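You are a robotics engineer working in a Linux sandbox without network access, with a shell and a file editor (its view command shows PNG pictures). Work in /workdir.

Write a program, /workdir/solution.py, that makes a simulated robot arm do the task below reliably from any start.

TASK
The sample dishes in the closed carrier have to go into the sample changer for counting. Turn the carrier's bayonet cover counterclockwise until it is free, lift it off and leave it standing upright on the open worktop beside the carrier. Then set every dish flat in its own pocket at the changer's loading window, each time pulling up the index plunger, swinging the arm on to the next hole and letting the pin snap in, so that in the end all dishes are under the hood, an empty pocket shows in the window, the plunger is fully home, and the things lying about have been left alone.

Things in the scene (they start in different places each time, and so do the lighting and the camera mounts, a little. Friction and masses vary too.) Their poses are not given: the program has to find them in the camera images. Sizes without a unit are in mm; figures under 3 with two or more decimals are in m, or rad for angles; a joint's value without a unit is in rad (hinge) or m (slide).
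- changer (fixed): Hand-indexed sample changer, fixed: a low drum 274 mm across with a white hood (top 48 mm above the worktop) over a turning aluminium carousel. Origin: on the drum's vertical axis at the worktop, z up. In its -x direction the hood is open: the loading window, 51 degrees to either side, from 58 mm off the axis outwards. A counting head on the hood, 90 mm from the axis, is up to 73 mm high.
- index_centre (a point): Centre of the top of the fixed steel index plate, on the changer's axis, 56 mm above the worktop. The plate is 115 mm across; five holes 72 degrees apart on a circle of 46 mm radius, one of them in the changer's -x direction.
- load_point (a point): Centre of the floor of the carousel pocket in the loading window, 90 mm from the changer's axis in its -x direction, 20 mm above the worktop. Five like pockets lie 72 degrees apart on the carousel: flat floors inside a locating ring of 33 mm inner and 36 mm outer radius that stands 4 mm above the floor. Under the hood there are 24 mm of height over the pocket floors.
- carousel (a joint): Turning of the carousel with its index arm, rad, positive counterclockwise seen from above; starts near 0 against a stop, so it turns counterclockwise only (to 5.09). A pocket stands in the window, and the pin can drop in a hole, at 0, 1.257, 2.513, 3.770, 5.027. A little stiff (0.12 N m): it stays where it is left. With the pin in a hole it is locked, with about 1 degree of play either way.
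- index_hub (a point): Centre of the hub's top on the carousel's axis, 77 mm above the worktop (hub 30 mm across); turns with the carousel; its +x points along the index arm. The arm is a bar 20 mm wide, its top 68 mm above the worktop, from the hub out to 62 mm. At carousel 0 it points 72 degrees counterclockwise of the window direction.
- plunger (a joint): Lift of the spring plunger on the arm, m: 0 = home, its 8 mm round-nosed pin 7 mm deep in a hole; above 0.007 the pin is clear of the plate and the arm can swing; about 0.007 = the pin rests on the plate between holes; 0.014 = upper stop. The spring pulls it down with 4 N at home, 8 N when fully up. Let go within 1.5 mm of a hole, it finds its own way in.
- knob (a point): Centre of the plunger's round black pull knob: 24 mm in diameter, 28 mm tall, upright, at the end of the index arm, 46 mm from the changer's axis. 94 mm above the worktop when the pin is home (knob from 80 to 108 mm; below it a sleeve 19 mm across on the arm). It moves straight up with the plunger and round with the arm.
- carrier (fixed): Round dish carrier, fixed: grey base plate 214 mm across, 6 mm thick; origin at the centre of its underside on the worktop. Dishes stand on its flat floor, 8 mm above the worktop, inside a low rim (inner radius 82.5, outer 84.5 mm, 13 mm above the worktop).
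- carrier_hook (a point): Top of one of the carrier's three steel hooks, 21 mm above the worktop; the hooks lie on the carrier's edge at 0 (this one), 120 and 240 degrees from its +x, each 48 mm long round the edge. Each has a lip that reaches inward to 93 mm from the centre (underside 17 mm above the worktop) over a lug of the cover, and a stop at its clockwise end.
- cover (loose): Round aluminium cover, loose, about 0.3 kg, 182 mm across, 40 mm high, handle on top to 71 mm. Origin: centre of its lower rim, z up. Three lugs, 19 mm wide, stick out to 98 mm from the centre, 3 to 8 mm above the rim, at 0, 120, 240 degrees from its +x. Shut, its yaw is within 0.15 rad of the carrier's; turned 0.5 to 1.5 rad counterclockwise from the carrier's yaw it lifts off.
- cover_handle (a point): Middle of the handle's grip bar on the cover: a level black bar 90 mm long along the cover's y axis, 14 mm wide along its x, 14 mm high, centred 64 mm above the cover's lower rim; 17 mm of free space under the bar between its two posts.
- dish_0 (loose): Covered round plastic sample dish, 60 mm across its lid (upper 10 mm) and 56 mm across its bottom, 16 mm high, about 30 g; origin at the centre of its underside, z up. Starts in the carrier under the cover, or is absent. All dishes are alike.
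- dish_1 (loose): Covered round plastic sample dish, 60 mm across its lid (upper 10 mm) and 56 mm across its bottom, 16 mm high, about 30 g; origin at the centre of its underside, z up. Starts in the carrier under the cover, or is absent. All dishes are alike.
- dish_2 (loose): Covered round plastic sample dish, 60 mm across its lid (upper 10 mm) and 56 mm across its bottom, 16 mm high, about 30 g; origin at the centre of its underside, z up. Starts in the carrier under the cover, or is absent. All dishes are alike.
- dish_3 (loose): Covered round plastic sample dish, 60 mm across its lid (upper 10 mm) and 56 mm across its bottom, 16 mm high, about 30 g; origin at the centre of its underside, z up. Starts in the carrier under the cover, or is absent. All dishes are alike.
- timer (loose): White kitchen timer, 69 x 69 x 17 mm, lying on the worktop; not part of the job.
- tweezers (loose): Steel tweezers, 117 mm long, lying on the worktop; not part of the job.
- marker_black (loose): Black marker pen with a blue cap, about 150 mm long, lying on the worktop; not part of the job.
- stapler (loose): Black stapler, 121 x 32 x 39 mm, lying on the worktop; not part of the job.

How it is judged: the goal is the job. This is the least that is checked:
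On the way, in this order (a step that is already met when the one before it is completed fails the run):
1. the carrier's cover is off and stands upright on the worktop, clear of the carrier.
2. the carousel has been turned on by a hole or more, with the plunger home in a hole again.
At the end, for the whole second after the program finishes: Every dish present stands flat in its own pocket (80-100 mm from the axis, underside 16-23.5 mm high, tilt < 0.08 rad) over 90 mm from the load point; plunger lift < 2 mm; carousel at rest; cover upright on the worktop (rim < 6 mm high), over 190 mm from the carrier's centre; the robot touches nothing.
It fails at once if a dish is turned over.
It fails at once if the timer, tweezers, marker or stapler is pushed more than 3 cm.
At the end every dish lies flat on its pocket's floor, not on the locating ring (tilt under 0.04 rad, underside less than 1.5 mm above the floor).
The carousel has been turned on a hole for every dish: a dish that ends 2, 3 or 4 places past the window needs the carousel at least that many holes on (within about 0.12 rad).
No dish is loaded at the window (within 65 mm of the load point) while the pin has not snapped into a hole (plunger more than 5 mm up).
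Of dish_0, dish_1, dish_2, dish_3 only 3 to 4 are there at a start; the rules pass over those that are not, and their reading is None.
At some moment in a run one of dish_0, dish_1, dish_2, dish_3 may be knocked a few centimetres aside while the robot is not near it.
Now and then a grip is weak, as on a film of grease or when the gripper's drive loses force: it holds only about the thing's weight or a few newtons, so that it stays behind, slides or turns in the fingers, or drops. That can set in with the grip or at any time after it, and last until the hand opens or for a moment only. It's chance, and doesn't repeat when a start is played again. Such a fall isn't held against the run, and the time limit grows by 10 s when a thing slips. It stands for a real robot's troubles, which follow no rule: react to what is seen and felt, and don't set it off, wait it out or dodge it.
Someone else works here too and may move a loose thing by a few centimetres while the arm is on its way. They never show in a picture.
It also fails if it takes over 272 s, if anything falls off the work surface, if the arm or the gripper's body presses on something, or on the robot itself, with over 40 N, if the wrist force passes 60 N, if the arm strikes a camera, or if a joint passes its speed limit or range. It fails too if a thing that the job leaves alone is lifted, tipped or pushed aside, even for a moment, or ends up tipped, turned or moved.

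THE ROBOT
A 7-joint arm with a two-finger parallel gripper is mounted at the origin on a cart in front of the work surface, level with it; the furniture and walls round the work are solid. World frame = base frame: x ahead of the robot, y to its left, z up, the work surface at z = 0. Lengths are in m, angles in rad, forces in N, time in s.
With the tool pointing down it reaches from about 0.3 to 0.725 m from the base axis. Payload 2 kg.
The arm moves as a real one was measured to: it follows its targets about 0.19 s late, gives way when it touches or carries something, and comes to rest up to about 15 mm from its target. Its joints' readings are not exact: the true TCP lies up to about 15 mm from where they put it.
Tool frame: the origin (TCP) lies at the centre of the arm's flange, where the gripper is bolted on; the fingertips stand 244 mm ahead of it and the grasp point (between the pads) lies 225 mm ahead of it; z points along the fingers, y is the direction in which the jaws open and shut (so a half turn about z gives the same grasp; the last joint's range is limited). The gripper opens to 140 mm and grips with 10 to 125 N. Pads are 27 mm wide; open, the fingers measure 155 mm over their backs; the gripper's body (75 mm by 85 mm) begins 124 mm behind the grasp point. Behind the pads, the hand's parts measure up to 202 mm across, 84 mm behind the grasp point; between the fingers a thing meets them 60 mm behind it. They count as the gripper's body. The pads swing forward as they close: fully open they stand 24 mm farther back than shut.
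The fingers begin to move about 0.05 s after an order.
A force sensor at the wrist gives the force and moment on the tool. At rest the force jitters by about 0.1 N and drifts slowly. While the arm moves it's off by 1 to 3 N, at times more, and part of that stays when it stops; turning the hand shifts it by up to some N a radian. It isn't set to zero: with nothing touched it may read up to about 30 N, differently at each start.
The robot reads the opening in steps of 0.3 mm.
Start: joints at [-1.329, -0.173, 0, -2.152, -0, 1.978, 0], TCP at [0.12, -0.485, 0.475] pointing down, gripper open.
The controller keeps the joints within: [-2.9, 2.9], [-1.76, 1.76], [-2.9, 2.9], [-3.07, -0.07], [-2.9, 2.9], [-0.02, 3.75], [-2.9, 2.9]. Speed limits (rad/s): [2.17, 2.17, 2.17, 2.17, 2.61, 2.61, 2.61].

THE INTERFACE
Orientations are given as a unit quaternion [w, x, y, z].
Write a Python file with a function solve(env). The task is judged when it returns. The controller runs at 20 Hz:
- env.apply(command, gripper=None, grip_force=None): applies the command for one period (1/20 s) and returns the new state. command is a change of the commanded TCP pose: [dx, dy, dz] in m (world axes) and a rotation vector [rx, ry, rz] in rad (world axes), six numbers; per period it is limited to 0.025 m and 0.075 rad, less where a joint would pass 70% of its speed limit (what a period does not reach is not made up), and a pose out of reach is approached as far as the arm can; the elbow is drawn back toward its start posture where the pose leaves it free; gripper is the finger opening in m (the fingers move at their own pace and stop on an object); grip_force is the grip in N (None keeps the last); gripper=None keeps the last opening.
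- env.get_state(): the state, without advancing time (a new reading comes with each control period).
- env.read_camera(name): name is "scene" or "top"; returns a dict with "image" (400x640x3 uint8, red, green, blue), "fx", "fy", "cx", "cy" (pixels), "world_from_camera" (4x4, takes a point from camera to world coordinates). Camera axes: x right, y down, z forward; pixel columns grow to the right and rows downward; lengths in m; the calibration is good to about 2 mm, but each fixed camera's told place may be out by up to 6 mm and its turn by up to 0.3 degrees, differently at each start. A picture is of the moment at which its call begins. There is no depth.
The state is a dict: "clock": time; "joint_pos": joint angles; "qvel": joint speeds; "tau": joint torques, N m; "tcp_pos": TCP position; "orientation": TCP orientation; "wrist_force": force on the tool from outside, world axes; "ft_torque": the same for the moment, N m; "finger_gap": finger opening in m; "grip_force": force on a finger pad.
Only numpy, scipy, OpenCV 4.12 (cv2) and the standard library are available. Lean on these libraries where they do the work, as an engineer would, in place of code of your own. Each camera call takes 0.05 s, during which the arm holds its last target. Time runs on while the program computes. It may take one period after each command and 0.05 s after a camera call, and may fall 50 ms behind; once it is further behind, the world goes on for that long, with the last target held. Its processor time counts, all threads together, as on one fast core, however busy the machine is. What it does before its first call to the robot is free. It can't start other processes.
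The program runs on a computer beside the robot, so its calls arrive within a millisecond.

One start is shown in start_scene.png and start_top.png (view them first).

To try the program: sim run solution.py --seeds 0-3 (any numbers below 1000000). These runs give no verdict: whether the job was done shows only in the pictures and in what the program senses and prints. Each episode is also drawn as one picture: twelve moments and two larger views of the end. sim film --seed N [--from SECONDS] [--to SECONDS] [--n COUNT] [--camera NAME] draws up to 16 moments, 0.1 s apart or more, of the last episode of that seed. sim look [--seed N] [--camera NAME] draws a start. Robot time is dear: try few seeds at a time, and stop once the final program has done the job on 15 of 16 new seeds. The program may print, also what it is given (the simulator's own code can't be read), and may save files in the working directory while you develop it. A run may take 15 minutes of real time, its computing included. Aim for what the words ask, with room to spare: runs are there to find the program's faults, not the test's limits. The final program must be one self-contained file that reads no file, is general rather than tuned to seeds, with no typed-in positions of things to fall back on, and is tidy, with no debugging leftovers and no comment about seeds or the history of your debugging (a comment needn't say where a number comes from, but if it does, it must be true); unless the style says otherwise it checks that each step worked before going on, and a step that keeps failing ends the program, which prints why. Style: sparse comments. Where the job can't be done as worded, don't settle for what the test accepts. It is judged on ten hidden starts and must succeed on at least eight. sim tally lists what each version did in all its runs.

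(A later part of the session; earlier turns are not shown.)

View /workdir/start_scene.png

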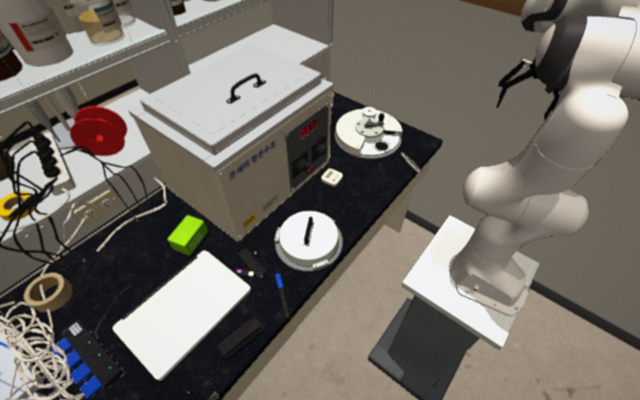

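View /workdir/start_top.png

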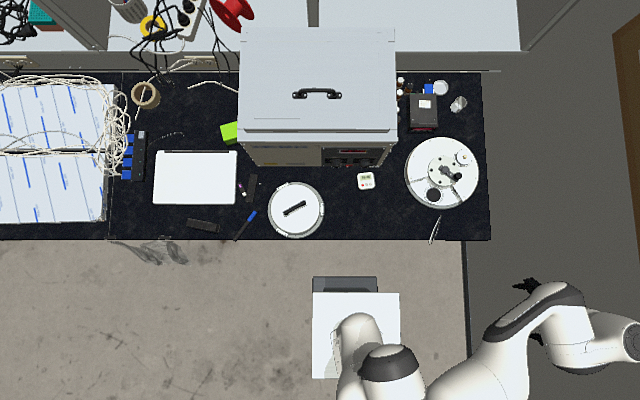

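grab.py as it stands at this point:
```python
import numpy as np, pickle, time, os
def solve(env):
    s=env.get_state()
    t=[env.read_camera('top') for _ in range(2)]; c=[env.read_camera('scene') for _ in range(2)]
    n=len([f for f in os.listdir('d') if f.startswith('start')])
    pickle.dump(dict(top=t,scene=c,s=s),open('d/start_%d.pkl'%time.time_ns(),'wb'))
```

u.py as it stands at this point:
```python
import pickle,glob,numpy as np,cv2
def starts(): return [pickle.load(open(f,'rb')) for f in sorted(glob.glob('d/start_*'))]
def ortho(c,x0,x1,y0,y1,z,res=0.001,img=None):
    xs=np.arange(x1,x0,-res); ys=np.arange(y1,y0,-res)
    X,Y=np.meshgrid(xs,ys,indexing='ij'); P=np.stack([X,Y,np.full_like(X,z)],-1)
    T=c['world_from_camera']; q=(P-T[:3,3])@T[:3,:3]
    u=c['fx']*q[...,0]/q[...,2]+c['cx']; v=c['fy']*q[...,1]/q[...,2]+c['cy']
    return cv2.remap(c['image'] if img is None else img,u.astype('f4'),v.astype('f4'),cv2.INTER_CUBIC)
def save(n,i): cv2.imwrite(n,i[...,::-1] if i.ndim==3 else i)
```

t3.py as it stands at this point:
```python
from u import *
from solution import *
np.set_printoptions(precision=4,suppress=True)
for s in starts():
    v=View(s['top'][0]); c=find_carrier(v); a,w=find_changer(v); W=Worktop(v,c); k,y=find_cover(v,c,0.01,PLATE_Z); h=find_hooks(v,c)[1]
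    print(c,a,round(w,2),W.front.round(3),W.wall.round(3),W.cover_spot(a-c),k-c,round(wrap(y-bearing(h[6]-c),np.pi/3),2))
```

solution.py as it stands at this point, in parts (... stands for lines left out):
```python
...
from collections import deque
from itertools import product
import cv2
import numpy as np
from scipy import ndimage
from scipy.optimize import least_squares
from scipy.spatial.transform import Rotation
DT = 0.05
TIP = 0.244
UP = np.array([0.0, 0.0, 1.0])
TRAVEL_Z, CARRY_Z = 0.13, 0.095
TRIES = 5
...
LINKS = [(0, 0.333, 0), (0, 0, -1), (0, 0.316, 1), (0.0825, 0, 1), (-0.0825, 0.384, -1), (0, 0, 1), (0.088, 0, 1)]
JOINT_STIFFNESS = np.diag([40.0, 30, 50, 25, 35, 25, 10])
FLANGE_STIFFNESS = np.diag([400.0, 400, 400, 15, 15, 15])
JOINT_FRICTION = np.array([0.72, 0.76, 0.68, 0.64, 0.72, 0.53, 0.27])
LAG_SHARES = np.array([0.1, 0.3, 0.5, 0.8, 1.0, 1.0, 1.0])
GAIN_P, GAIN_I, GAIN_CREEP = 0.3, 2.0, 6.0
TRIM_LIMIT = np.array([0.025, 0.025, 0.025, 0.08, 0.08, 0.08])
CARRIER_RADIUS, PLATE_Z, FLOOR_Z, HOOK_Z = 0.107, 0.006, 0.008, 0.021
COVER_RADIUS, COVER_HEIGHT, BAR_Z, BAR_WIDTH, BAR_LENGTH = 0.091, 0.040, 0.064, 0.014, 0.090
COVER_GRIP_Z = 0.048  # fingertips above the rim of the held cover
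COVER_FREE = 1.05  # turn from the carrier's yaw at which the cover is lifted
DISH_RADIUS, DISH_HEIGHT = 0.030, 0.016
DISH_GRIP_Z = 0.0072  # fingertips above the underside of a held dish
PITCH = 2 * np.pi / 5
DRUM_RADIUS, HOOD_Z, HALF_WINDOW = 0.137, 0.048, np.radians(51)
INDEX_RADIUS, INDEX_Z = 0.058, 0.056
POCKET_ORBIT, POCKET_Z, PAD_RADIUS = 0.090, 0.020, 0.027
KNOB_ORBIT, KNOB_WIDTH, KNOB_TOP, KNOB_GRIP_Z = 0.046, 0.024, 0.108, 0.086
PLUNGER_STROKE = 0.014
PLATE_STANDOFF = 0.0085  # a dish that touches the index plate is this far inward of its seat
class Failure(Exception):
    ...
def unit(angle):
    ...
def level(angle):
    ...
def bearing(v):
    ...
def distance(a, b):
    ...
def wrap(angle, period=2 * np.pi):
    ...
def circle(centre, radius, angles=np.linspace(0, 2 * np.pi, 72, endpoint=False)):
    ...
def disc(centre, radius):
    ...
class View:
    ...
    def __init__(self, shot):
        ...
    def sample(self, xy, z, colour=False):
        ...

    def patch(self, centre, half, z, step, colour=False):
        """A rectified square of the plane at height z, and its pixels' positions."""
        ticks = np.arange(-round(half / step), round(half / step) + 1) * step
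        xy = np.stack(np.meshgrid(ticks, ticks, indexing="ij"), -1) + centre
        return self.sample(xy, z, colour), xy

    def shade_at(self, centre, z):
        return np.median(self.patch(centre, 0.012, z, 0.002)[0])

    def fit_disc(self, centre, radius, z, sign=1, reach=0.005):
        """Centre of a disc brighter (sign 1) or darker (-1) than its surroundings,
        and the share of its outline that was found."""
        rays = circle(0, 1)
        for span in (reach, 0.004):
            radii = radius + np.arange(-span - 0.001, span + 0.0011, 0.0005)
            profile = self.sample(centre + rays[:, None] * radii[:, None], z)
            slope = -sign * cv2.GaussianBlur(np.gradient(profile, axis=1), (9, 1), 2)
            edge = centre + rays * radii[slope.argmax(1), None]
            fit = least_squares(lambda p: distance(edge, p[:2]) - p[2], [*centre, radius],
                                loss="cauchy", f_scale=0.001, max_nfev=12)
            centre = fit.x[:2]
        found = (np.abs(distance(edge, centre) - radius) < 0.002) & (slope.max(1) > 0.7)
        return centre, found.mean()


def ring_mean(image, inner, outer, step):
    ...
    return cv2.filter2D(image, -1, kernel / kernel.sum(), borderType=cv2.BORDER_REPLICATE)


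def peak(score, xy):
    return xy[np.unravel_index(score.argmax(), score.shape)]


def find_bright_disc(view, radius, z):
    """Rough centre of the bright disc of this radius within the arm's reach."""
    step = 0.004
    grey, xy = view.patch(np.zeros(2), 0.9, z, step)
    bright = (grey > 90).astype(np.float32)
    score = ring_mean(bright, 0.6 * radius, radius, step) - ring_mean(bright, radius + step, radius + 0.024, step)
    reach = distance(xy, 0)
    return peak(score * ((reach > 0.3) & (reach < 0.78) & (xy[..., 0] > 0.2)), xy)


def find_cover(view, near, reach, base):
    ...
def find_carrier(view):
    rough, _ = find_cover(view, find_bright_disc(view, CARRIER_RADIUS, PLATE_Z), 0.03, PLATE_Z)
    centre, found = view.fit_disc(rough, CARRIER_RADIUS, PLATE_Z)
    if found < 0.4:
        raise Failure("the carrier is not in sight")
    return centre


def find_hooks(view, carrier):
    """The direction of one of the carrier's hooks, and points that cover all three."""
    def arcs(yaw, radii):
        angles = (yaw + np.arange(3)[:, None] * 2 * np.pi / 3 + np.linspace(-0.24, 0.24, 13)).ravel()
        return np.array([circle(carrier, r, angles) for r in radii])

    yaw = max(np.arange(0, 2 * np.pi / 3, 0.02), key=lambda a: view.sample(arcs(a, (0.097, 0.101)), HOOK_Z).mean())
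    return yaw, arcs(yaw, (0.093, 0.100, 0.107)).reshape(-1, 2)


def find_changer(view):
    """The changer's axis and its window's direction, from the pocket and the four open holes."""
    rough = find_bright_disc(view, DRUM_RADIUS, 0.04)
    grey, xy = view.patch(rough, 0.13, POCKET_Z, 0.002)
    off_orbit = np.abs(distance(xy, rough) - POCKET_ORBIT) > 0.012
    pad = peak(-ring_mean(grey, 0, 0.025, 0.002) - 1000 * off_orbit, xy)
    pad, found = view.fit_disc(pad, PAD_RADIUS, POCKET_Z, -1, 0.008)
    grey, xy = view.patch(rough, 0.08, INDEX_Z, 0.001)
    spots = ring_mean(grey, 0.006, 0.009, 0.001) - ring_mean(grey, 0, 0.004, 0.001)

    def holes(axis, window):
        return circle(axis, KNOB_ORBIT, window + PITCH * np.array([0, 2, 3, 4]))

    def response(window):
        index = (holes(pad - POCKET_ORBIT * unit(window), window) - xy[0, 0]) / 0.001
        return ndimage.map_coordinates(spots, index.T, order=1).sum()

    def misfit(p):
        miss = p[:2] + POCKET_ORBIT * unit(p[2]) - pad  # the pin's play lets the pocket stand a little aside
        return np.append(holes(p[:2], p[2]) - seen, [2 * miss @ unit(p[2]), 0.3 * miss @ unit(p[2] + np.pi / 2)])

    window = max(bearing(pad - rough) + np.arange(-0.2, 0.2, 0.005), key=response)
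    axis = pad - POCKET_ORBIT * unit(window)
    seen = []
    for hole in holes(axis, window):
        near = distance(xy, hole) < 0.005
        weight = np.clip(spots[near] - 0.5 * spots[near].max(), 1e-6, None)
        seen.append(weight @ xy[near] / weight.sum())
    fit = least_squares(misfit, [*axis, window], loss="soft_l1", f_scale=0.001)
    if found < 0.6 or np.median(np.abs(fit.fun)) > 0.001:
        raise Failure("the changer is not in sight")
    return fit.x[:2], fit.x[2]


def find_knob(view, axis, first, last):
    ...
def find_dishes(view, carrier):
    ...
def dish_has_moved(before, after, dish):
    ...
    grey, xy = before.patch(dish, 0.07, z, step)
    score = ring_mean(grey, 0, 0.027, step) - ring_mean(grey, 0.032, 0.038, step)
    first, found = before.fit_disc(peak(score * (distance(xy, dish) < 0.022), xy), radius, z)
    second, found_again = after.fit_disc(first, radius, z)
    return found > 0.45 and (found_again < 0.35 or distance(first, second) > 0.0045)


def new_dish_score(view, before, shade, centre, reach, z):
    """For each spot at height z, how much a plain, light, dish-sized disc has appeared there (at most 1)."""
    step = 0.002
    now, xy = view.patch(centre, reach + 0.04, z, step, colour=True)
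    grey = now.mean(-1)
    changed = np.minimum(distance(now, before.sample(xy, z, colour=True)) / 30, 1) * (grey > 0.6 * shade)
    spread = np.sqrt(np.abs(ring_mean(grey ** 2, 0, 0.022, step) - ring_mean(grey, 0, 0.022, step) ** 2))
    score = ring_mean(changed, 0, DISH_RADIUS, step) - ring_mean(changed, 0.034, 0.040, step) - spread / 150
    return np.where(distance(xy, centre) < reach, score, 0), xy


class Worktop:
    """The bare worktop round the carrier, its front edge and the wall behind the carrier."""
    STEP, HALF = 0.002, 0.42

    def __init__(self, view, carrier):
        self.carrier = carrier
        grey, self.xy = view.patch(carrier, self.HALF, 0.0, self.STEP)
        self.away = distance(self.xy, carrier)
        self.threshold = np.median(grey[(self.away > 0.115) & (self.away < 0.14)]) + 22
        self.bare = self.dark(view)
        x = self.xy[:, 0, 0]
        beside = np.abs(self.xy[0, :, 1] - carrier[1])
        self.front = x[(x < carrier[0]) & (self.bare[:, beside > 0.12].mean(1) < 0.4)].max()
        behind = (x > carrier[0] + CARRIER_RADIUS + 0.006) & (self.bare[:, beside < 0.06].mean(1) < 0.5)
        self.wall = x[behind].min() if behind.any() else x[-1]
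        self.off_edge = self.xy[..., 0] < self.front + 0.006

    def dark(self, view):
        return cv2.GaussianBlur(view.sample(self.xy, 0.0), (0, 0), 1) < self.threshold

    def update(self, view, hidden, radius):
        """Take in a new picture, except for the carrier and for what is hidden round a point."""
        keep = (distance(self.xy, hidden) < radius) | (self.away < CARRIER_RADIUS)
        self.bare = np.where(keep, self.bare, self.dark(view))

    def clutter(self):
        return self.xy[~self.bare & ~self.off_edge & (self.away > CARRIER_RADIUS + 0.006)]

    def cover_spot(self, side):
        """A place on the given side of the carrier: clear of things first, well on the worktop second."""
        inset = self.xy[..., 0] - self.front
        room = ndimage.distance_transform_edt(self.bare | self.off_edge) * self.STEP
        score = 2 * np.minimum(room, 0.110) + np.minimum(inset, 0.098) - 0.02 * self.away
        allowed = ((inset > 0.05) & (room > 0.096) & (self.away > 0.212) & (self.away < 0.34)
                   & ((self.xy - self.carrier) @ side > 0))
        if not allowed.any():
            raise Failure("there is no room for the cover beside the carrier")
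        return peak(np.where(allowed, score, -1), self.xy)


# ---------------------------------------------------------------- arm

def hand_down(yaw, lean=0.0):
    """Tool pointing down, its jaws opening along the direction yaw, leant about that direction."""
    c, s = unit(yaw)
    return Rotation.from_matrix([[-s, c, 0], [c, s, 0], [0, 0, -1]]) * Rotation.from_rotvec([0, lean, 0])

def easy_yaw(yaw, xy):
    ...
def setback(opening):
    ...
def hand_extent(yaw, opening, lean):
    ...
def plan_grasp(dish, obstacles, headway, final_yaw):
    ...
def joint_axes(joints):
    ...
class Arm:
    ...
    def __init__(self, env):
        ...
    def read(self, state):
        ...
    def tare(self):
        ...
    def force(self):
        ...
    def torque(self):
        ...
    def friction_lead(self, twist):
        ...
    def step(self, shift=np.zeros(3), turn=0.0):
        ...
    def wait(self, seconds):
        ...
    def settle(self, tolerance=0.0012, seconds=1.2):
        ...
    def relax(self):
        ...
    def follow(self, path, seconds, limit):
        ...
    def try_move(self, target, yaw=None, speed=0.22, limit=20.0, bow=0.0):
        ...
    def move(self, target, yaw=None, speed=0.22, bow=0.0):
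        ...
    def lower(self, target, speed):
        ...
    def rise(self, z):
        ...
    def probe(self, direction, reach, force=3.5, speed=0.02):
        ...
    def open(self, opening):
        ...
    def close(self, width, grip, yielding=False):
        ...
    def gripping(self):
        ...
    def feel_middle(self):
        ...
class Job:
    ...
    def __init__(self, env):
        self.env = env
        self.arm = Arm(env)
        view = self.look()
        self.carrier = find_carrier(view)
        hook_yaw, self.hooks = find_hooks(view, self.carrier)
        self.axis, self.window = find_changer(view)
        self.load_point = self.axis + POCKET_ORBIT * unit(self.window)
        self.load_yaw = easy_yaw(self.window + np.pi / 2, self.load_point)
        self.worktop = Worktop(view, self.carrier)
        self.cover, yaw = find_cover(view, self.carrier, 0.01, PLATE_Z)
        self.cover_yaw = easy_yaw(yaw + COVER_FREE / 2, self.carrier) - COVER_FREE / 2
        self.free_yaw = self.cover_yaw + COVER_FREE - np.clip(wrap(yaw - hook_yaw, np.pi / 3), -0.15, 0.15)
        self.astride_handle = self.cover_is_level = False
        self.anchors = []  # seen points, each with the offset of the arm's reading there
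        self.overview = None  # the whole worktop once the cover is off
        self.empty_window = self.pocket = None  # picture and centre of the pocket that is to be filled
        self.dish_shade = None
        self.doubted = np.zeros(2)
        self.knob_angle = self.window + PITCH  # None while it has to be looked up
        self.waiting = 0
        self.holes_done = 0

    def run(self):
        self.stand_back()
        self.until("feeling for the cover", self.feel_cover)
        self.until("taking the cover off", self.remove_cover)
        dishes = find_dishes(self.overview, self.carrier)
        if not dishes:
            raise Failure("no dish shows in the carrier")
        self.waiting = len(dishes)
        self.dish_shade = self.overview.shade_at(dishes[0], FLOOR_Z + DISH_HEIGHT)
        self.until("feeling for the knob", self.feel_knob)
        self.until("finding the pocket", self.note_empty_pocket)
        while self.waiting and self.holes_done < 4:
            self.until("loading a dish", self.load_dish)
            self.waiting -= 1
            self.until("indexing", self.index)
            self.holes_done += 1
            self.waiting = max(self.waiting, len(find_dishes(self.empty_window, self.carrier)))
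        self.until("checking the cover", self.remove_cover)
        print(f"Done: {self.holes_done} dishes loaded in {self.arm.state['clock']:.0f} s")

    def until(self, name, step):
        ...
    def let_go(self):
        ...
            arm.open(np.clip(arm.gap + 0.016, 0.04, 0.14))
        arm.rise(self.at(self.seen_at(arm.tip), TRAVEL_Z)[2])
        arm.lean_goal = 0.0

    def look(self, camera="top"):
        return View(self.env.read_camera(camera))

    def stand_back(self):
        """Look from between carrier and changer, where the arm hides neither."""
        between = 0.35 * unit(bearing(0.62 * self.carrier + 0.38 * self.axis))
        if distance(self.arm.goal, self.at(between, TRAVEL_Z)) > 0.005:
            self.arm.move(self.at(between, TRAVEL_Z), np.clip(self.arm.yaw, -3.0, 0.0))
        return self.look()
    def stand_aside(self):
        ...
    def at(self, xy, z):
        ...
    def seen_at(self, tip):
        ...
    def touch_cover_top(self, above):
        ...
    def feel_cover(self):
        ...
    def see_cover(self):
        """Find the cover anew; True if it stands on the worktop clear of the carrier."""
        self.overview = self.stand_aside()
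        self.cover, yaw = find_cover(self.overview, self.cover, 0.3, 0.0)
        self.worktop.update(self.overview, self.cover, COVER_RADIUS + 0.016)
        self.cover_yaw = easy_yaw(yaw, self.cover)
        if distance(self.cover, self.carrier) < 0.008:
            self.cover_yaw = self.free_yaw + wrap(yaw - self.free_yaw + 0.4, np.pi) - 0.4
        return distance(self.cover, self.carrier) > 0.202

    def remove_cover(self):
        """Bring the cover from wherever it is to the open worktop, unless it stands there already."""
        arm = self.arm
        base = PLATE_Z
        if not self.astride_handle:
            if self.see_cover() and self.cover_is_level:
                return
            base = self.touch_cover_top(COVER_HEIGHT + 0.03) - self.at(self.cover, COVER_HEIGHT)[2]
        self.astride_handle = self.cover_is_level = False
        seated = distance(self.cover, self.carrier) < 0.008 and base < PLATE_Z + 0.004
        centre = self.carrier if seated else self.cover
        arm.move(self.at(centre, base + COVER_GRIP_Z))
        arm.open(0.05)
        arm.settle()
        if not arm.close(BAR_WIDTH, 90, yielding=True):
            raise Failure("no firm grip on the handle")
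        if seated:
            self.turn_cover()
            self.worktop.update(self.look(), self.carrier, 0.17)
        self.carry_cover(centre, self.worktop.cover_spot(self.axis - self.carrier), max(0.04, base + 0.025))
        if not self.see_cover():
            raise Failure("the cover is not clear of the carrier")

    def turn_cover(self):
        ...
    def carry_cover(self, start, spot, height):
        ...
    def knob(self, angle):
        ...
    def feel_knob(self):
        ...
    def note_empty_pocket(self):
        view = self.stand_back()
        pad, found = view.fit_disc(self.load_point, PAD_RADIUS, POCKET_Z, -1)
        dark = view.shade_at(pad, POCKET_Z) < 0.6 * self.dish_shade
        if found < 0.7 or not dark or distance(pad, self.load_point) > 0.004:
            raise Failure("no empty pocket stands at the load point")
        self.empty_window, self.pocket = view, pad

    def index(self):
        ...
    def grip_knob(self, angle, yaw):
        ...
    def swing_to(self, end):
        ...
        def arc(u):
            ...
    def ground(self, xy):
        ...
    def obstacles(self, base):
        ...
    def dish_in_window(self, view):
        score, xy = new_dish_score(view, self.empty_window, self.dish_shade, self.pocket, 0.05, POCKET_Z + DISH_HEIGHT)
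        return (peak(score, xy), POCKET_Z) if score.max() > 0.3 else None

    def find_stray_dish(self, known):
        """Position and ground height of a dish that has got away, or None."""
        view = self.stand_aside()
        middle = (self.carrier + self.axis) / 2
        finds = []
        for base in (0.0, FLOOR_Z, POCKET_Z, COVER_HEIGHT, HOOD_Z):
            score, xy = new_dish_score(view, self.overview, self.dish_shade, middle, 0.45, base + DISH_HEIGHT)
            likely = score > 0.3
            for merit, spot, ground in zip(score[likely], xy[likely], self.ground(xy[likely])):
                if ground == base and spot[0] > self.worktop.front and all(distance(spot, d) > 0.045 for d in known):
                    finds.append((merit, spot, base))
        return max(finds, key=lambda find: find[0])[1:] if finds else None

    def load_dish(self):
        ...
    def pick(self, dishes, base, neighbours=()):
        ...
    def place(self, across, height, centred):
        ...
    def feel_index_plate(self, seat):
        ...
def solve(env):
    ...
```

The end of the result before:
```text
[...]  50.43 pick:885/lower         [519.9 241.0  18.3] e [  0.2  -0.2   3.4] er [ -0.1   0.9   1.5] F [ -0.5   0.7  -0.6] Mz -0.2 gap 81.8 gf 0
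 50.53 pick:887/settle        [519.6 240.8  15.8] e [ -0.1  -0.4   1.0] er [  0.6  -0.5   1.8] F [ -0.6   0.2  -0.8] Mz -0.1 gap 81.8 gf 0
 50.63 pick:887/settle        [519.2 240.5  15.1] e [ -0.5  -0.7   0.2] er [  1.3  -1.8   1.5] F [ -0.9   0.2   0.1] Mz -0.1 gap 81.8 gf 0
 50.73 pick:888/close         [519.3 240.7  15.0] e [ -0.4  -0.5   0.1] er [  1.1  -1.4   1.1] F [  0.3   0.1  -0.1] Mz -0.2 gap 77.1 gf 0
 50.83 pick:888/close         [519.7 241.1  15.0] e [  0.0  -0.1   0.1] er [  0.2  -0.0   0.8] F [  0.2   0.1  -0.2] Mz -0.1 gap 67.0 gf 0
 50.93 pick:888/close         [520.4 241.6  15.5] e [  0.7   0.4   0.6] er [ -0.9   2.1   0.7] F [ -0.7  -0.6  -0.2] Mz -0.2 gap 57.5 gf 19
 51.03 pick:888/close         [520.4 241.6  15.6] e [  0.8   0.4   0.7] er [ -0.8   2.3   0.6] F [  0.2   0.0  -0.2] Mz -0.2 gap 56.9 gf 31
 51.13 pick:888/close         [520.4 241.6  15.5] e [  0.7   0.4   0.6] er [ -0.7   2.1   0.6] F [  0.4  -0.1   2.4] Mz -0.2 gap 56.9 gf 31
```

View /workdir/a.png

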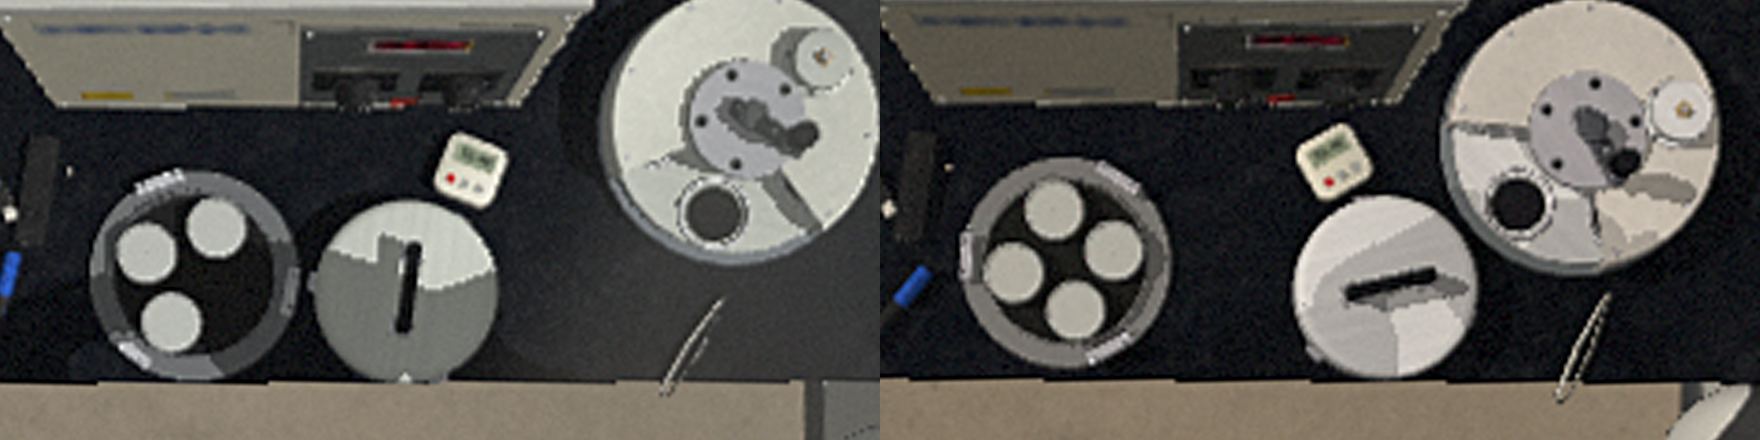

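```bash
cd /workdir; sim run grab.py --seeds 100-139 | grep -c ran; python3 -c "
from u import *
S=starts()[12:]
im=[ortho(s['top'][0],0.28,0.75,-0.5,0.5,0.0,0.0025)[:188,:400] for s in S]
save('a.png',np.vstack([np.hstack(im[i:i+5]) for i in range(0,40,5)]))"
```

View /workdir/a.png

```text
40
```

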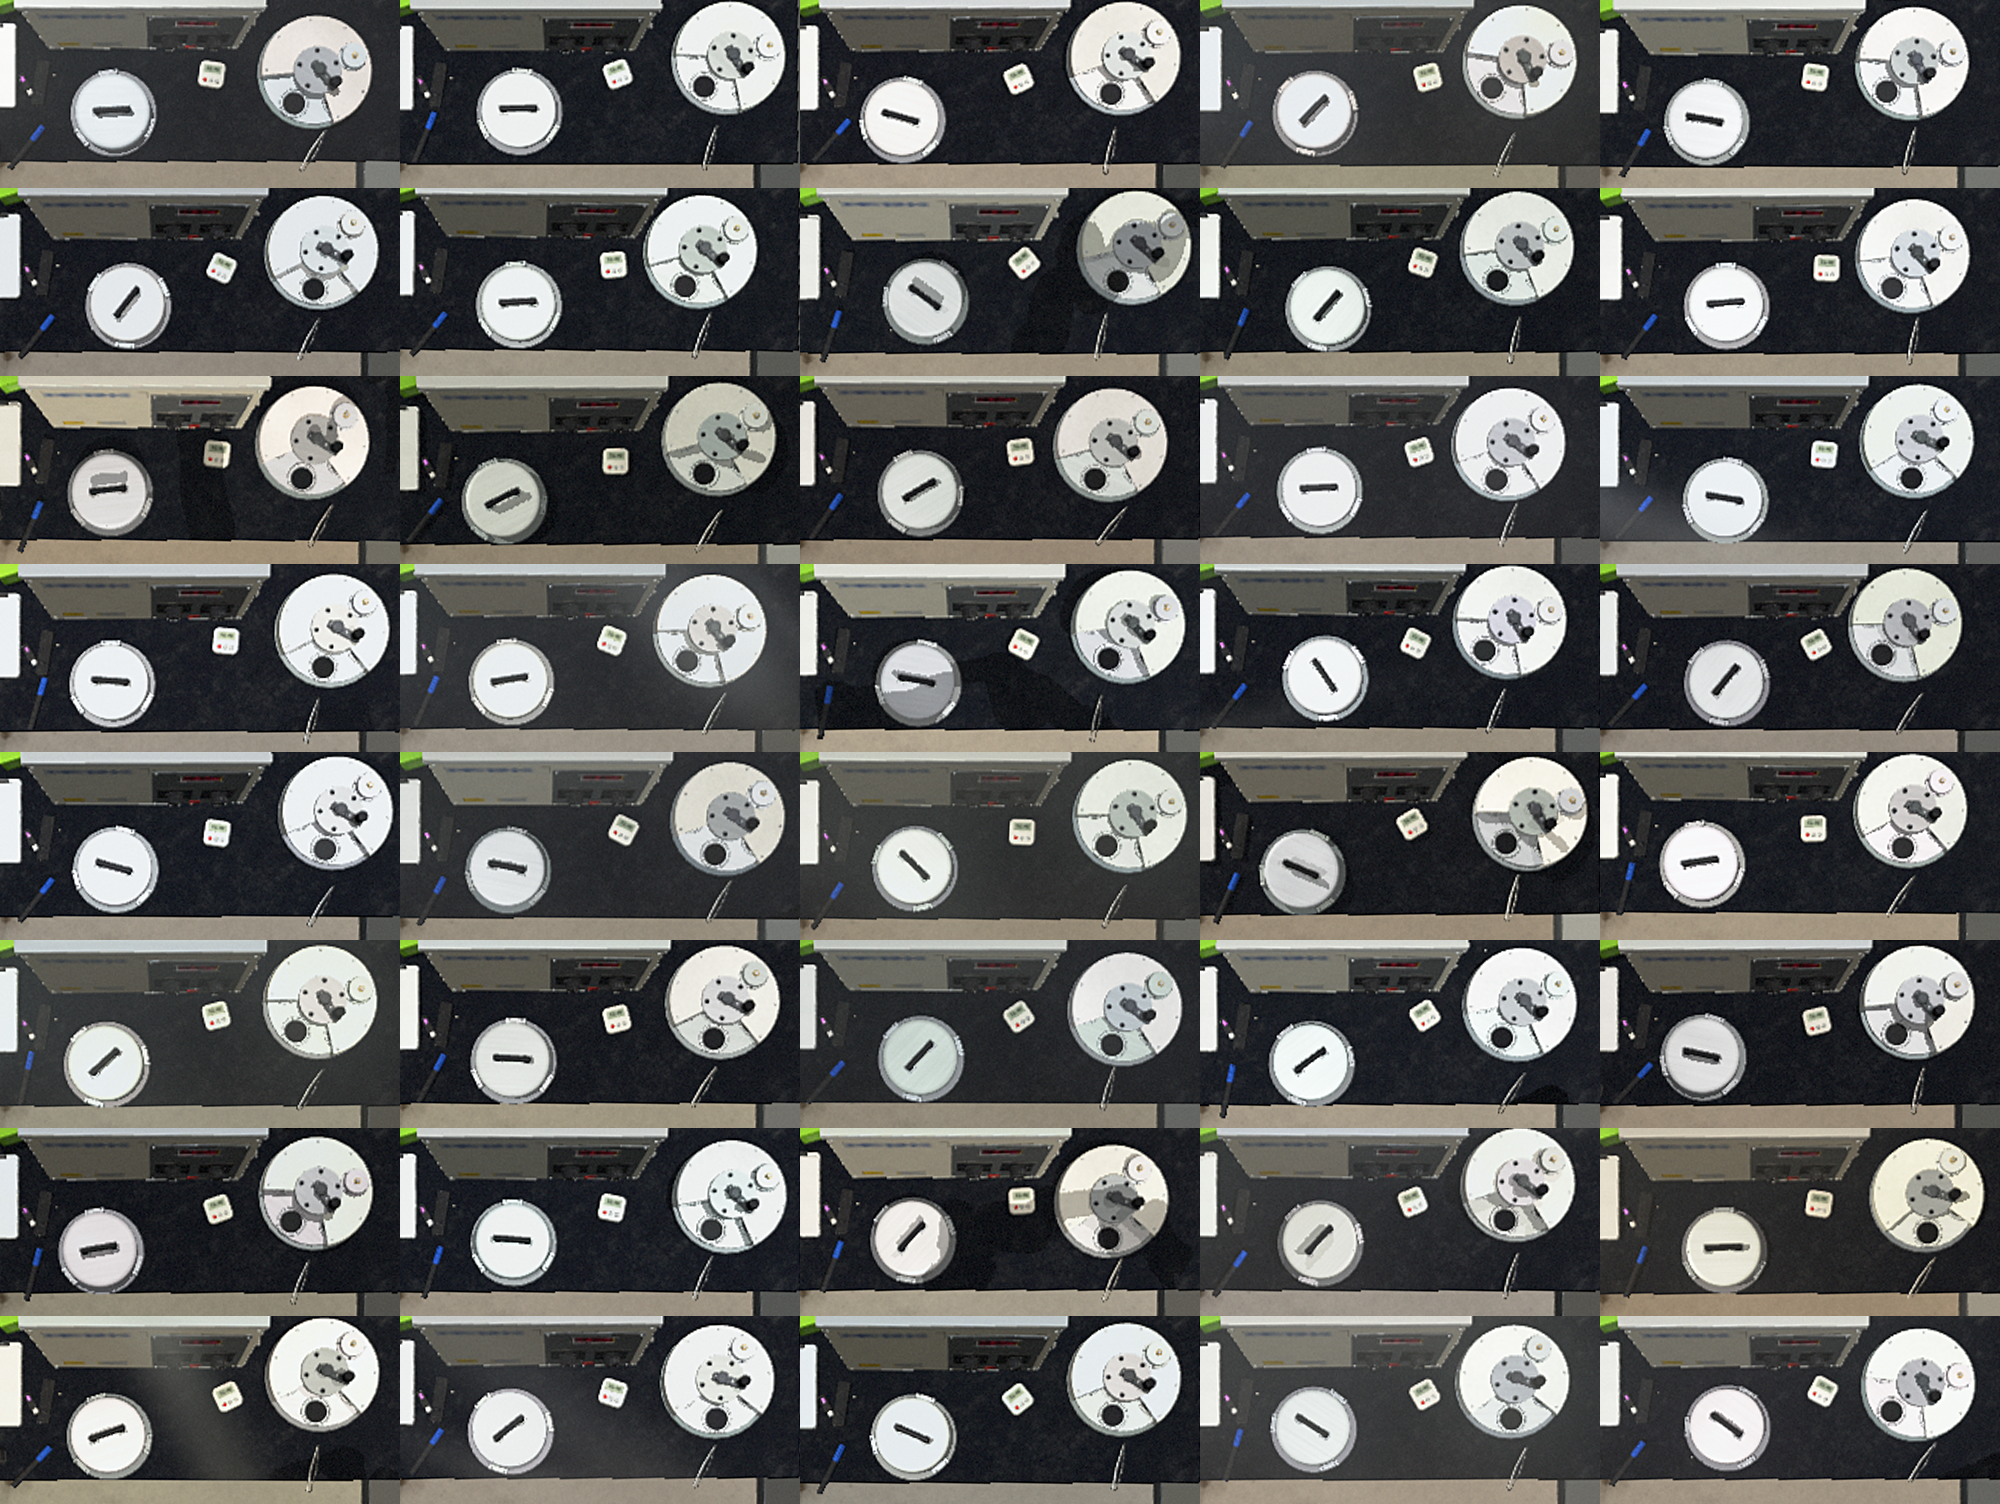

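```bash
cd /workdir; python3 - <<'E'
s=open('solution.py').read()
def rep(a,b,n=1):
    global s
    assert s.count(a)==n,a
    s=s.replace(a,b)
def between(a,b,new):
    global s
    i=s.index(a); j=s.index(b,i); s=s[:i]+new+s[j:]
between("def find_bright_disc","def find_hooks",'''def find_light_disc(view, radius, z, near=REACH_CENTRE, reach=0.6):
    """Rough centre of a disc lighter than its surroundings, by the directions of its edges."""
    step = 0.003
    grey, xy = view.patch(near, reach + radius + 0.01, z, step)
    slope = np.array(np.gradient(cv2.GaussianBlur(np.log(grey + 20), (0, 0), 1)))
    slope /= np.hypot(*slope) + 0.04
    n = round(radius / step) + 3
    grid = np.mgrid[-n:n + 1, -n:n + 1] * step
    r = np.hypot(*grid) + 1e-9
    inward = -grid / r * np.exp(-((r - radius) / step) ** 2)
    score = sum(cv2.filter2D(part, -1, kernel) for part, kernel in zip(slope, inward))
    return peak(score * ((distance(xy, near) < reach) & (xy[..., 0] > 0.25) & (distance(xy, 0) < 0.78)), xy)


def find_cover(view, base):
    """The cover's centre and the direction across its handle, for a rim at height base."""
    radius, z = COVER_RADIUS - 0.0015, base + COVER_HEIGHT
    centre, found = view.fit_disc(find_light_disc(view, radius, z), radius, z)
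    grey, xy = view.patch(centre, 0.06, base + BAR_Z, 0.001)
    inside = distance(xy, centre) < 0.06
    black, top = np.percentile(grey[inside], [4, 40])
    bar = xy[inside & (grey < black + 0.25 * (top - black))]
    if found < 0.3 or not 500 < len(bar) < 2500 or distance(bar.mean(0), centre) > 0.015:
        raise Failure("the cover is not in sight")
    return centre, bearing(np.linalg.svd(bar - bar.mean(0), full_matrices=False)[2][1])


def find_carrier(view, cover):
    centre, found = view.fit_disc(cover, CARRIER_RADIUS, PLATE_Z)
    if found < 0.3 or distance(centre, cover) > 0.005:
        raise Failure("the carrier does not show under the cover")
    return centre


''')
rep("def find_light_disc(view, radius, z, near=REACH_CENTRE, reach=0.6):","def find_light_disc(view, radius, z):")
rep('"""Rough centre of a disc lighter than its surroundings, by the directions of its edges."""','"""Rough centre of a light disc within the arm\'s reach, by the directions of its edges."""')
rep("view.patch(near, reach + radius + 0.01, z, step)\n    slope","view.patch(np.array([0.5, 0.0]), 0.75, z, step)\n    slope")
rep("((distance(xy, near) < reach) & (xy[..., 0] > 0.25) & (distance(xy, 0) < 0.78))","((xy[..., 0] > 0.25) & (distance(xy, 0) < 0.78))")
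rep("find_bright_disc(view, DRUM_RADIUS, 0.04)","find_light_disc(view, DRUM_RADIUS, 0.035)")
between("class Worktop","# ---------------------------------------------------------------- arm",'''class Worktop:
    """The bare worktop round the carrier, its front edge and the wall behind the carrier."""
    STEP, HALF = 0.002, 0.42

    def __init__(self, view, carrier, axis):
        self.carrier, self.axis = carrier, axis
        grey, self.xy = view.patch(carrier, self.HALF, 0.0, self.STEP)
        self.away = distance(self.xy, carrier)
        self.bare = self.looks_bare(view)
        x = self.xy[:, 0, 0]
        self.front = x[np.where(x < carrier[0], np.gradient(np.median(grey, axis=1)), 0).argmin()]
        behind = x > carrier[0] + CARRIER_RADIUS + 0.008
        strip = np.median(grey[behind][:, np.abs(self.xy[0, :, 1] - carrier[1]) < 0.06], axis=1)
        self.wall = x[behind][np.append(strip[3:] - strip[:-3] > 9, True).argmax() + 2]
        self.off_edge = self.xy[..., 0] < self.front + 0.006

    def looks_bare(self, view):
        grey = cv2.GaussianBlur(view.sample(self.xy, 0.0), (0, 0), 1)
        return (cv2.morphologyEx(grey, cv2.MORPH_TOPHAT, np.ones((45, 45))) < 45) & (grey < 110)

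    def update(self, view, hidden, radius):
        """Take in a new picture, except for what is hidden round a point."""
        self.bare = np.where(distance(self.xy, hidden) < radius, self.bare, self.looks_bare(view))

    def clutter(self):
        return self.xy[~self.bare & ~self.off_edge & (self.away > CARRIER_RADIUS + 0.006)]

    def cover_spot(self):
        """A place on the changer's side of the carrier: clear of things first, well on the worktop second."""
        x = self.xy[..., 0]
        fixed = (self.away < CARRIER_RADIUS) | (distance(self.xy, self.axis) < DRUM_RADIUS) | (x > self.wall)
        room = ndimage.distance_transform_edt((self.bare | self.off_edge) & ~fixed) * self.STEP
        score = 2 * np.minimum(room, 0.111) + np.minimum(x - self.front, 0.098) - 0.02 * self.away
        allowed = ((x > self.front + 0.05) & (room > 0.098) & (self.away > 0.212) & (self.away < 0.34)
                   & ((self.xy - self.carrier) @ (self.axis - self.carrier) > 0))
        if not allowed.any():
            raise Failure("there is no room for the cover beside the carrier")
        return peak(np.where(allowed, score, -1), self.xy)


''')
rep("self.worktop.cover_spot(self.axis - self.carrier)","self.worktop.cover_spot()")
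rep("        self.carrier = find_carrier(view)\n","        self.cover, yaw = find_cover(view, PLATE_Z)\n        self.carrier = find_carrier(view, self.cover)\n")
rep("""Worktop(view, self.carrier)
        self.cover, yaw = find_cover(view, self.carrier, 0.01, PLATE_Z)
""","Worktop(view, self.carrier, self.axis)\n")
rep("find_cover(self.overview, self.cover, 0.3, 0.0)","find_cover(self.overview, 0.0)")
rep("        self.dish_shade = None\n","")
rep("        self.dish_shade = self.overview.shade_at(dishes[0], FLOOR_Z + DISH_HEIGHT)\n","")
rep("self.dish_shade, ","",2)
rep("def new_dish_score(view, before, shade, centre","def new_dish_score(view, before, centre")
rep("(grey > 0.6 * shade)","(grey > 90)")
rep("        dark = view.shade_at(pad, POCKET_Z) < 0.6 * self.dish_shade\n","""        pad_shade, floor_shade = (view.sample(circle(pad, r)[None], POCKET_Z) for r in (0.015, 0.031))
        dark = np.median(pad_shade) < 0.6 * np.median(floor_shade)
""")
between("    def shade_at","    def fit_disc","")
open('solution.py','w').write(s)
E
cat > t3.py <<'E'
from u import *
from solution import *
import time
np.set_printoptions(precision=3,suppress=True,linewidth=200)
V=[s['top'][0] for s in starts()]+[pickle.load(open(f,'rb'))[1][0] for f in sorted(glob.glob('d/r_*'))]
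for i,p in enumerate(V):
  try:
    t=time.time();v=View(p);k,y=find_cover(v,PLATE_Z);c=find_carrier(v,k);a,w=find_changer(v);W=Worktop(v,c,a);hy,h=find_hooks(v,c);sp=W.cover_spot()
    pad,f=v.fit_disc(a+.09*unit(w),.027,.02,-1);r=[np.median(v.sample(circle(pad,r)[None],.02)) for r in (.015,.031)]
    print(i,c,a,'w%.0f'%np.degrees(w%6.283),'front %.3f depth %.3f'%(W.front,W.wall-W.front),'spot %.3f %.3f room %.3f'%(sp[0]-W.front,distance(sp,c),distance(W.clutter(),sp).min()),((k-c)*1e3).round(1),'shut %.2f'%wrap(y-hy,np.pi/3),'pad %.1f %.2f %.2f'%(distance(pad,a+.09*unit(w))*1e3,f,r[0]/r[1]),'kn %.2f'%(find_knob(v,a,w,w+2*PITCH)-w-PITCH),'%.2f'%(time.time()-t))
  except Failure as e: print(i,e)
for f in sorted(glob.glob('d/r_*')):
    for p in pickle.load(open(f,'rb'))[1]:
        if 'see_cover' in str(p['tag']) and 'stand_back' not in str(p['tag']):
            try: print(f[4:8],*find_cover(View(p),0.),end='; ')
            except Failure as e: print(f,e)
E
python3 t3.py
```

```text
0 [0.446 0.217] [ 0.571 -0.246] w180 front 0.336 depth 0.278 spot 0.068 0.285 room 0.111 [-1.  -0.5] shut -0.07 pad 0.2 0.96 0.20 kn -0.07 0.14
1 [0.469 0.245] [ 0.584 -0.306] w132 front 0.343 depth 0.282 spot 0.090 0.219 room 0.110 [-0.7 -0.6] shut 0.11 pad 0.3 1.00 0.16 kn -0.07 0.13
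2 [0.458 0.196] [ 0.574 -0.251] w171 front 0.344 depth 0.280 spot 0.060 0.219 room 0.112 [-1.4 -0. ] shut -0.04 pad 0.6 0.96 0.16 kn -0.07 0.12
3 the cover is not in sight
4 [0.453 0.208] [ 0.588 -0.284] w135 front 0.335 depth 0.278 spot 0.084 0.312 room 0.111 [-0.7 -0.3] shut 0.11 pad 0.3 0.99 0.21 kn -0.11 0.13
5 [0.441 0.207] [ 0.587 -0.264] w146 front 0.339 depth 0.278 spot 0.080 0.219 room 0.110 [-1.1 -0.5] shut 0.10 pad 0.4 0.97 0.25 kn -0.14 0.12
6 [0.471 0.223] [ 0.579 -0.302] w151 front 0.341 depth 0.280 spot 0.084 0.219 room 0.110 [-1.4 -0.4] shut 0.05 pad 0.2 0.97 0.30 kn -0.12 0.13
7 the cover is not in sight
8 [0.466 0.206] [ 0.565 -0.254] w172 front 0.340 depth 0.280 spot 0.076 0.220 room 0.111 [-0.7 -0.5] shut 0.02 pad 0.0 0.99 0.22 kn -0.08 0.12
9 [0.451 0.242] [ 0.584 -0.257] w143 front 0.343 depth 0.276 spot 0.092 0.219 room 0.110 [-1.2 -0.8] shut 0.07 pad 0.4 0.99 0.24 kn -0.11 0.13
10 [0.456 0.192] [ 0.596 -0.306] w139 front 0.340 depth 0.280 spot 0.084 0.324 room 0.110 [-0.7 -0.6] shut 0.04 pad 0.2 0.97 0.24 kn -0.08 0.12
11 [0.435 0.191] [ 0.584 -0.281] w148 front 0.331 depth 0.278 spot 0.076 0.301 room 0.111 [-0.2  0.4] shut 0.10 pad 0.3 0.94 0.16 kn -0.08 0.12
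12 [0.467 0.217] [ 0.565 -0.278] w147 front 0.347 depth 0.278 spot 0.076 0.218 room 0.111 [-0.4 -0.5] shut -0.09 pad 0.2 0.97 0.27 kn -0.08 0.12
13 [0.47  0.202] [ 0.6   -0.311] w140 front 0.340 depth 0.280 spot 0.098 0.320 room 0.111 [-1.  -0.8] shut 0.07 pad 0.3 0.99 0.19 kn -0.10 0.12
14 [0.45  0.244] [ 0.598 -0.298] w162 front 0.340 depth 0.280 spot 0.082 0.218 room 0.109 [-1.1 -0.5] shut -0.02 pad 0.6 1.00 0.23 kn -0.12 0.12
15 [0.467 0.213] [ 0.589 -0.289] w133 front 0.337 depth 0.280 spot 0.088 0.216 room 0.109 [-0.9  0.1] shut -0.02 pad 0.3 1.00 0.32 kn -0.08 0.12
16 [0.445 0.234] [ 0.585 -0.27 ] w138 front 0.333 depth 0.280 spot 0.088 0.219 room 0.111 [-1.1 -1. ] shut -0.03 pad 0.4 0.97 0.25 kn -0.08 0.12
17 [0.456 0.181] [ 0.583 -0.294] w169 front 0.340 depth 0.278 spot 0.072 0.297 room 0.111 [-1.2 -0.3] shut -0.05 pad 0.4 1.00 0.19 kn -0.11 0.12
18 the cover is not in sight
19 [0.467 0.186] [ 0.595 -0.326] w155 front 0.337 depth 0.278 spot 0.098 0.320 room 0.112 [-1.5 -0.2] shut -0.02 pad 0.4 1.00 0.17 kn -0.08 0.12
20 [0.448 0.181] [ 0.594 -0.283] w149 front 0.340 depth 0.280 spot 0.080 0.287 room 0.111 [-1.1 -0.7] shut 0.08 pad 0.1 0.99 0.14 kn -0.10 0.12
21 [0.454 0.185] [ 0.574 -0.271] w148 front 0.336 depth 0.278 spot 0.072 0.219 room 0.111 [-0.5  0.2] shut 0.08 pad 0.3 0.97 0.25 kn -0.10 0.13
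22 [0.458 0.226] [ 0.579 -0.271] w165 front 0.340 depth 0.278 spot 0.078 0.220 room 0.111 [-1.8 -0.8] shut -0.03 pad 0.2 0.99 0.17 kn -0.07 0.12
23 [0.437 0.24 ] [ 0.587 -0.288] w157 front 0.329 depth 0.280 spot 0.072 0.219 room 0.111 [-0.3  0.4] shut 0.04 pad 0.6 0.99 0.14 kn -0.08 0.12
24 [0.457 0.2  ] [ 0.572 -0.267] w157 front 0.341 depth 0.280 spot 0.076 0.273 room 0.111 [-0.9 -0.2] shut 0.09 pad 0.3 1.00 0.17 kn -0.10 0.12
25 [0.464 0.202] [ 0.574 -0.262] w162 front 0.348 depth 0.278 spot 0.068 0.274 room 0.111 [-1.1 -0.6] shut -0.03 pad 0.2 0.99 0.26 kn -0.06 0.12
26 [0.439 0.187] [ 0.582 -0.282] w173 front 0.337 depth 0.282 spot 0.076 0.220 room 0.110 [-1.6  0.1] shut 0.00 pad 0.3 1.00 0.16 kn -0.06 0.13
27 [0.45  0.221] [ 0.578 -0.32 ] w167 front 0.332 depth 0.278 spot 0.092 0.220 room 0.111 [-1.2 -0.6] shut -0.11 pad 0.5 1.00 0.19 kn -0.07 0.12
28 [0.455 0.223] [ 0.578 -0.265] w143 front 0.339 depth 0.278 spot 0.080 0.219 room 0.110 [-0.9 -0.6] shut 0.06 pad 0.2 1.00 0.39 kn -0.09 0.13
29 [0.452 0.205] [ 0.589 -0.31 ] w150 front 0.336 depth 0.280 spot 0.082 0.338 room 0.111 [ 0.5 -0.6] shut 0.05 pad 0.4 0.93 0.15 kn -0.09 0.12
30 [0.464 0.188] [ 0.598 -0.265] w139 front 0.340 depth 0.280 spot 0.074 0.290 room 0.111 [-0.8 -0.7] shut -0.02 pad 0.9 0.97 0.22 kn -0.07 0.13
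31 [0.453 0.184] [ 0.592 -0.254] w142 front 0.337 depth 0.280 spot 0.074 0.273 room 0.110 [-0.8 -0.6] shut 0.02 pad 0.1 1.00 0.20 kn -0.07 0.12
32 [0.456 0.212] [ 0.592 -0.328] w165 front 0.338 depth 0.278 spot 0.084 0.340 room 0.111 [-0.9 -0.2] shut -0.04 pad 0.7 0.99 0.29 kn -0.09 0.12
33 [0.455 0.23 ] [ 0.577 -0.309] w161 front 0.337 depth 0.278 spot 0.094 0.217 room 0.110 [-1.1 -0.3] shut 0.02 pad 0.2 0.99 0.24 kn -0.10 0.12
34 [0.459 0.213] [ 0.584 -0.315] w142 front 0.333 depth 0.280 spot 0.086 0.338 room 0.110 [-1.  -0.6] shut 0.06 pad 0.4 0.97 0.27 kn -0.09 0.12
35 [0.449 0.244] [ 0.59  -0.315] w141 front 0.343 depth 0.278 spot 0.098 0.338 room 0.110 [-0.4  0.1] shut 0.03 pad 0.3 1.00 0.16 kn -0.08 0.12
36 [0.469 0.245] [ 0.597 -0.267] w170 front 0.349 depth 0.280 spot 0.074 0.219 room 0.111 [-1.  -1.1] shut -0.04 pad 0.2 0.99 0.22 kn -0.07 0.13
37 [0.439 0.234] [ 0.589 -0.29 ] w140 front 0.335 depth 0.282 spot 0.094 0.336 room 0.111 [-1.1 -0.8] shut -0.03 pad 0.5 0.96 0.30 kn -0.08 0.12
38 [0.447 0.217] [ 0.589 -0.296] w167 front 0.341 depth 0.280 spot 0.084 0.331 room 0.110 [-1.  -0.6] shut 0.02 pad 0.1 1.00 0.18 kn -0.11 0.13
39 [0.454 0.198] [ 0.572 -0.303] w161 front 0.344 depth 0.276 spot 0.080 0.303 room 0.111 [-0.5  0.1] shut 0.00 pad 0.4 0.97 0.26 kn -0.06 0.12
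40 [0.441 0.222] [ 0.584 -0.289] w153 front 0.339 depth 0.278 spot 0.086 0.219 room 0.110 [-1.3 -0.2] shut -0.06 pad 0.5 1.00 0.16 kn -0.08 0.13
41 [0.457 0.243] [ 0.588 -0.282] w148 front 0.337 depth 0.280 spot 0.076 0.220 room 0.111 [-1.  -0.6] shut 0.08 pad 0.2 0.97 0.22 kn -0.10 0.13
42 [0.441 0.248] [ 0.581 -0.281] w139 front 0.339 depth 0.278 spot 0.076 0.220 room 0.111 [-0.8 -0.6] shut 0.02 pad 0.7 1.00 0.22 kn -0.09 0.13
43 [0.463 0.217] [ 0.573 -0.313] w153 front 0.341 depth 0.276 spot 0.086 0.334 room 0.110 [-1.1 -0.9] shut -0.10 pad 0.5 1.00 0.26 kn -0.09 0.12
44 [0.47  0.218] [ 0.562 -0.269] w177 front 0.344 depth 0.278 spot 0.086 0.218 room 0.111 [-1.4 -0.5] shut -0.07 pad 0.3 0.99 0.17 kn -0.06 0.13
45 [0.462 0.2  ] [ 0.602 -0.284] w161 front 0.344 depth 0.278 spot 0.094 0.299 room 0.111 [-0.6 -0.9] shut 0.08 pad 0.3 1.00 0.19 kn -0.08 0.12
46 [0.444 0.19 ] [ 0.576 -0.307] w183 front 0.336 depth 0.280 spot 0.088 0.301 room 0.111 [-1.2  0. ] shut 0.03 pad 0.1 1.00 0.17 kn -0.07 0.13
47 [0.449 0.228] [ 0.598 -0.296] w172 front 0.341 depth 0.278 spot 0.080 0.218 room 0.110 [-0.8 -0.4] shut 0.03 pad 0.1 1.00 0.20 kn -0.06 0.12
48 [0.462 0.224] [ 0.581 -0.284] w180 front 0.344 depth 0.280 spot 0.076 0.218 room 0.111 [-0.7 -0.6] shut -0.06 pad 0.3 0.99 0.21 kn -0.05 0.12
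49 [0.448 0.217] [ 0.585 -0.3  ] w163 front 0.334 depth 0.278 spot 0.084 0.335 room 0.111 [-0.9 -0.6] shut -0.08 pad 0.5 1.00 0.19 kn -0.10 0.12
50 [0.467 0.217] [ 0.581 -0.271] w180 front 0.341 depth 0.278 spot 0.078 0.217 room 0.110 [-1.2 -0.6] shut 0.09 pad 0.1 0.99 0.33 kn -0.07 0.13
51 [0.471 0.182] [ 0.573 -0.286] w135 front 0.343 depth 0.278 spot 0.074 0.219 room 0.111 [-1.1 -0.1] shut -0.08 pad 0.2 1.00 0.21 kn -0.07 0.12
52 the cover is not in sight
53 [0.458 0.196] [ 0.574 -0.251] w171 front 0.344 depth 0.280 spot 0.060 0.219 room 0.112 [-1.4 -0. ] shut -0.04 pad 0.6 0.96 0.16 kn -0.07 0.13
54 [0.466 0.206] [ 0.565 -0.254] w172 front 0.340 depth 0.280 spot 0.076 0.220 room 0.111 [-0.7 -0.5] shut 0.02 pad 0.0 0.99 0.22 kn -0.08 0.12
55 [0.462 0.237] [ 0.584 -0.281] w137 front 0.342 depth 0.278 spot 0.086 0.326 room 0.111 [-0.7  0.4] shut -0.04 pad 0.7 0.97 0.15 kn -0.04 0.13
56 [0.446 0.217] [ 0.571 -0.246] w180 front 0.336 depth 0.278 spot 0.068 0.285 room 0.111 [-1.  -0.5] shut -0.07 pad 0.2 0.96 0.20 kn -0.07 0.13
57 [0.465 0.255] [ 0.594 -0.275] w136 front 0.345 depth 0.280 spot 0.100 0.219 room 0.112 [-1.4 -0.7] shut 0.02 pad 0.4 1.00 0.28 kn -0.07 0.12
58 [0.471 0.223] [ 0.579 -0.302] w151 front 0.341 depth 0.280 spot 0.084 0.219 room 0.110 [-1.4 -0.4] shut 0.05 pad 0.2 0.97 0.30 kn -0.12 0.12
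59 [0.441 0.207] [ 0.587 -0.264] w146 front 0.339 depth 0.278 spot 0.080 0.219 room 0.110 [-1.1 -0.5] shut 0.10 pad 0.4 0.97 0.25 kn -0.14 0.12
60 [0.469 0.245] [ 0.584 -0.306] w132 front 0.343 depth 0.282 spot 0.090 0.219 room 0.110 [-0.7 -0.6] shut 0.11 pad 0.3 1.00 0.16 kn -0.07 0.13
61 [0.448 0.228] [ 0.595 -0.319] w165 front 0.338 depth 0.280 spot 0.088 0.217 room 0.111 [-1.  -1.3] shut 0.03 pad 0.2 0.88 0.35 kn -0.06 0.12
62 [0.451 0.242] [ 0.584 -0.257] w143 front 0.343 depth 0.276 spot 0.092 0.219 room 0.110 [-1.2 -0.8] shut 0.07 pad 0.4 0.99 0.24 kn -0.11 0.13
63 [0.453 0.208] [ 0.588 -0.284] w135 front 0.335 depth 0.278 spot 0.084 0.312 room 0.111 [-0.7 -0.3] shut 0.11 pad 0.3 0.99 0.21 kn -0.11 0.12
64 [0.453 0.248] [ 0.566 -0.313] w165 front 0.339 depth 0.280 spot 0.090 0.219 room 0.111 [-0.8 -0.7] shut 0.01 pad 0.5 0.99 0.22 kn -0.08 0.12
0111 [ 0.425 -0.011] 0.7639021461292362; 0111 [ 0.425 -0.011] 0.7640266743275661; 0369 [ 0.41  -0.011] 0.41382843711912737; 0369 [ 0.41  -0.011] 0.4139866764906436; 1541 [ 0.426 -0.001] 0.4202352743624676; 1541 [ 0.426 -0.002] 0.41936612085001834; 2554 [ 0.432 -0.083] -2.919287151737617; 2554 [ 0.432 -0.083] -2.91853929454288; 2554 [ 0.432 -0.083] -2.917960732058091; 2554 [ 0.432 -0.083] -2.9184683098759354; 2554 [ 0.432 -0.083] -2.917096814707796; 3773 [0.445 0.04 ] -2.866740555042869; 3773 [0.445 0.04 ] -2.866311348049872; 4314 [0.472 0.224] 0.7493561638771378; 4314 [0.427 0.011] 0.74257486802684; 4314 [0.427 0.012] 0.746352224723893; 4360 [ 0.421 -0.008] -2.989291369231447; 4360 [ 0.421 -0.008] -2.9898280098894494; 8508 [0.427 0.015] 1.4309376923528796; 8508 [0.427 0.015] 1.4336240411992311; 8508 [0.427 0.015] 1.4315989877652893; 8508 [0.427 0.015] 1.434047131015411; 8508 [0.427 0.015] 1.4309350355576735; 9720 [0.436 0.025] 1.7096068115964043; 9720 [0.435 0.025] -1.4299790084966209; 9748 [ 0.425 -0.1  ] 0.3663908145693109; 9748 [ 0.425 -0.1  ] 0.36666524983873316; 9977 [0.429 0.033] 1.700699301653779; 9977 [0.429 0.033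] 1.700079620697718;
```

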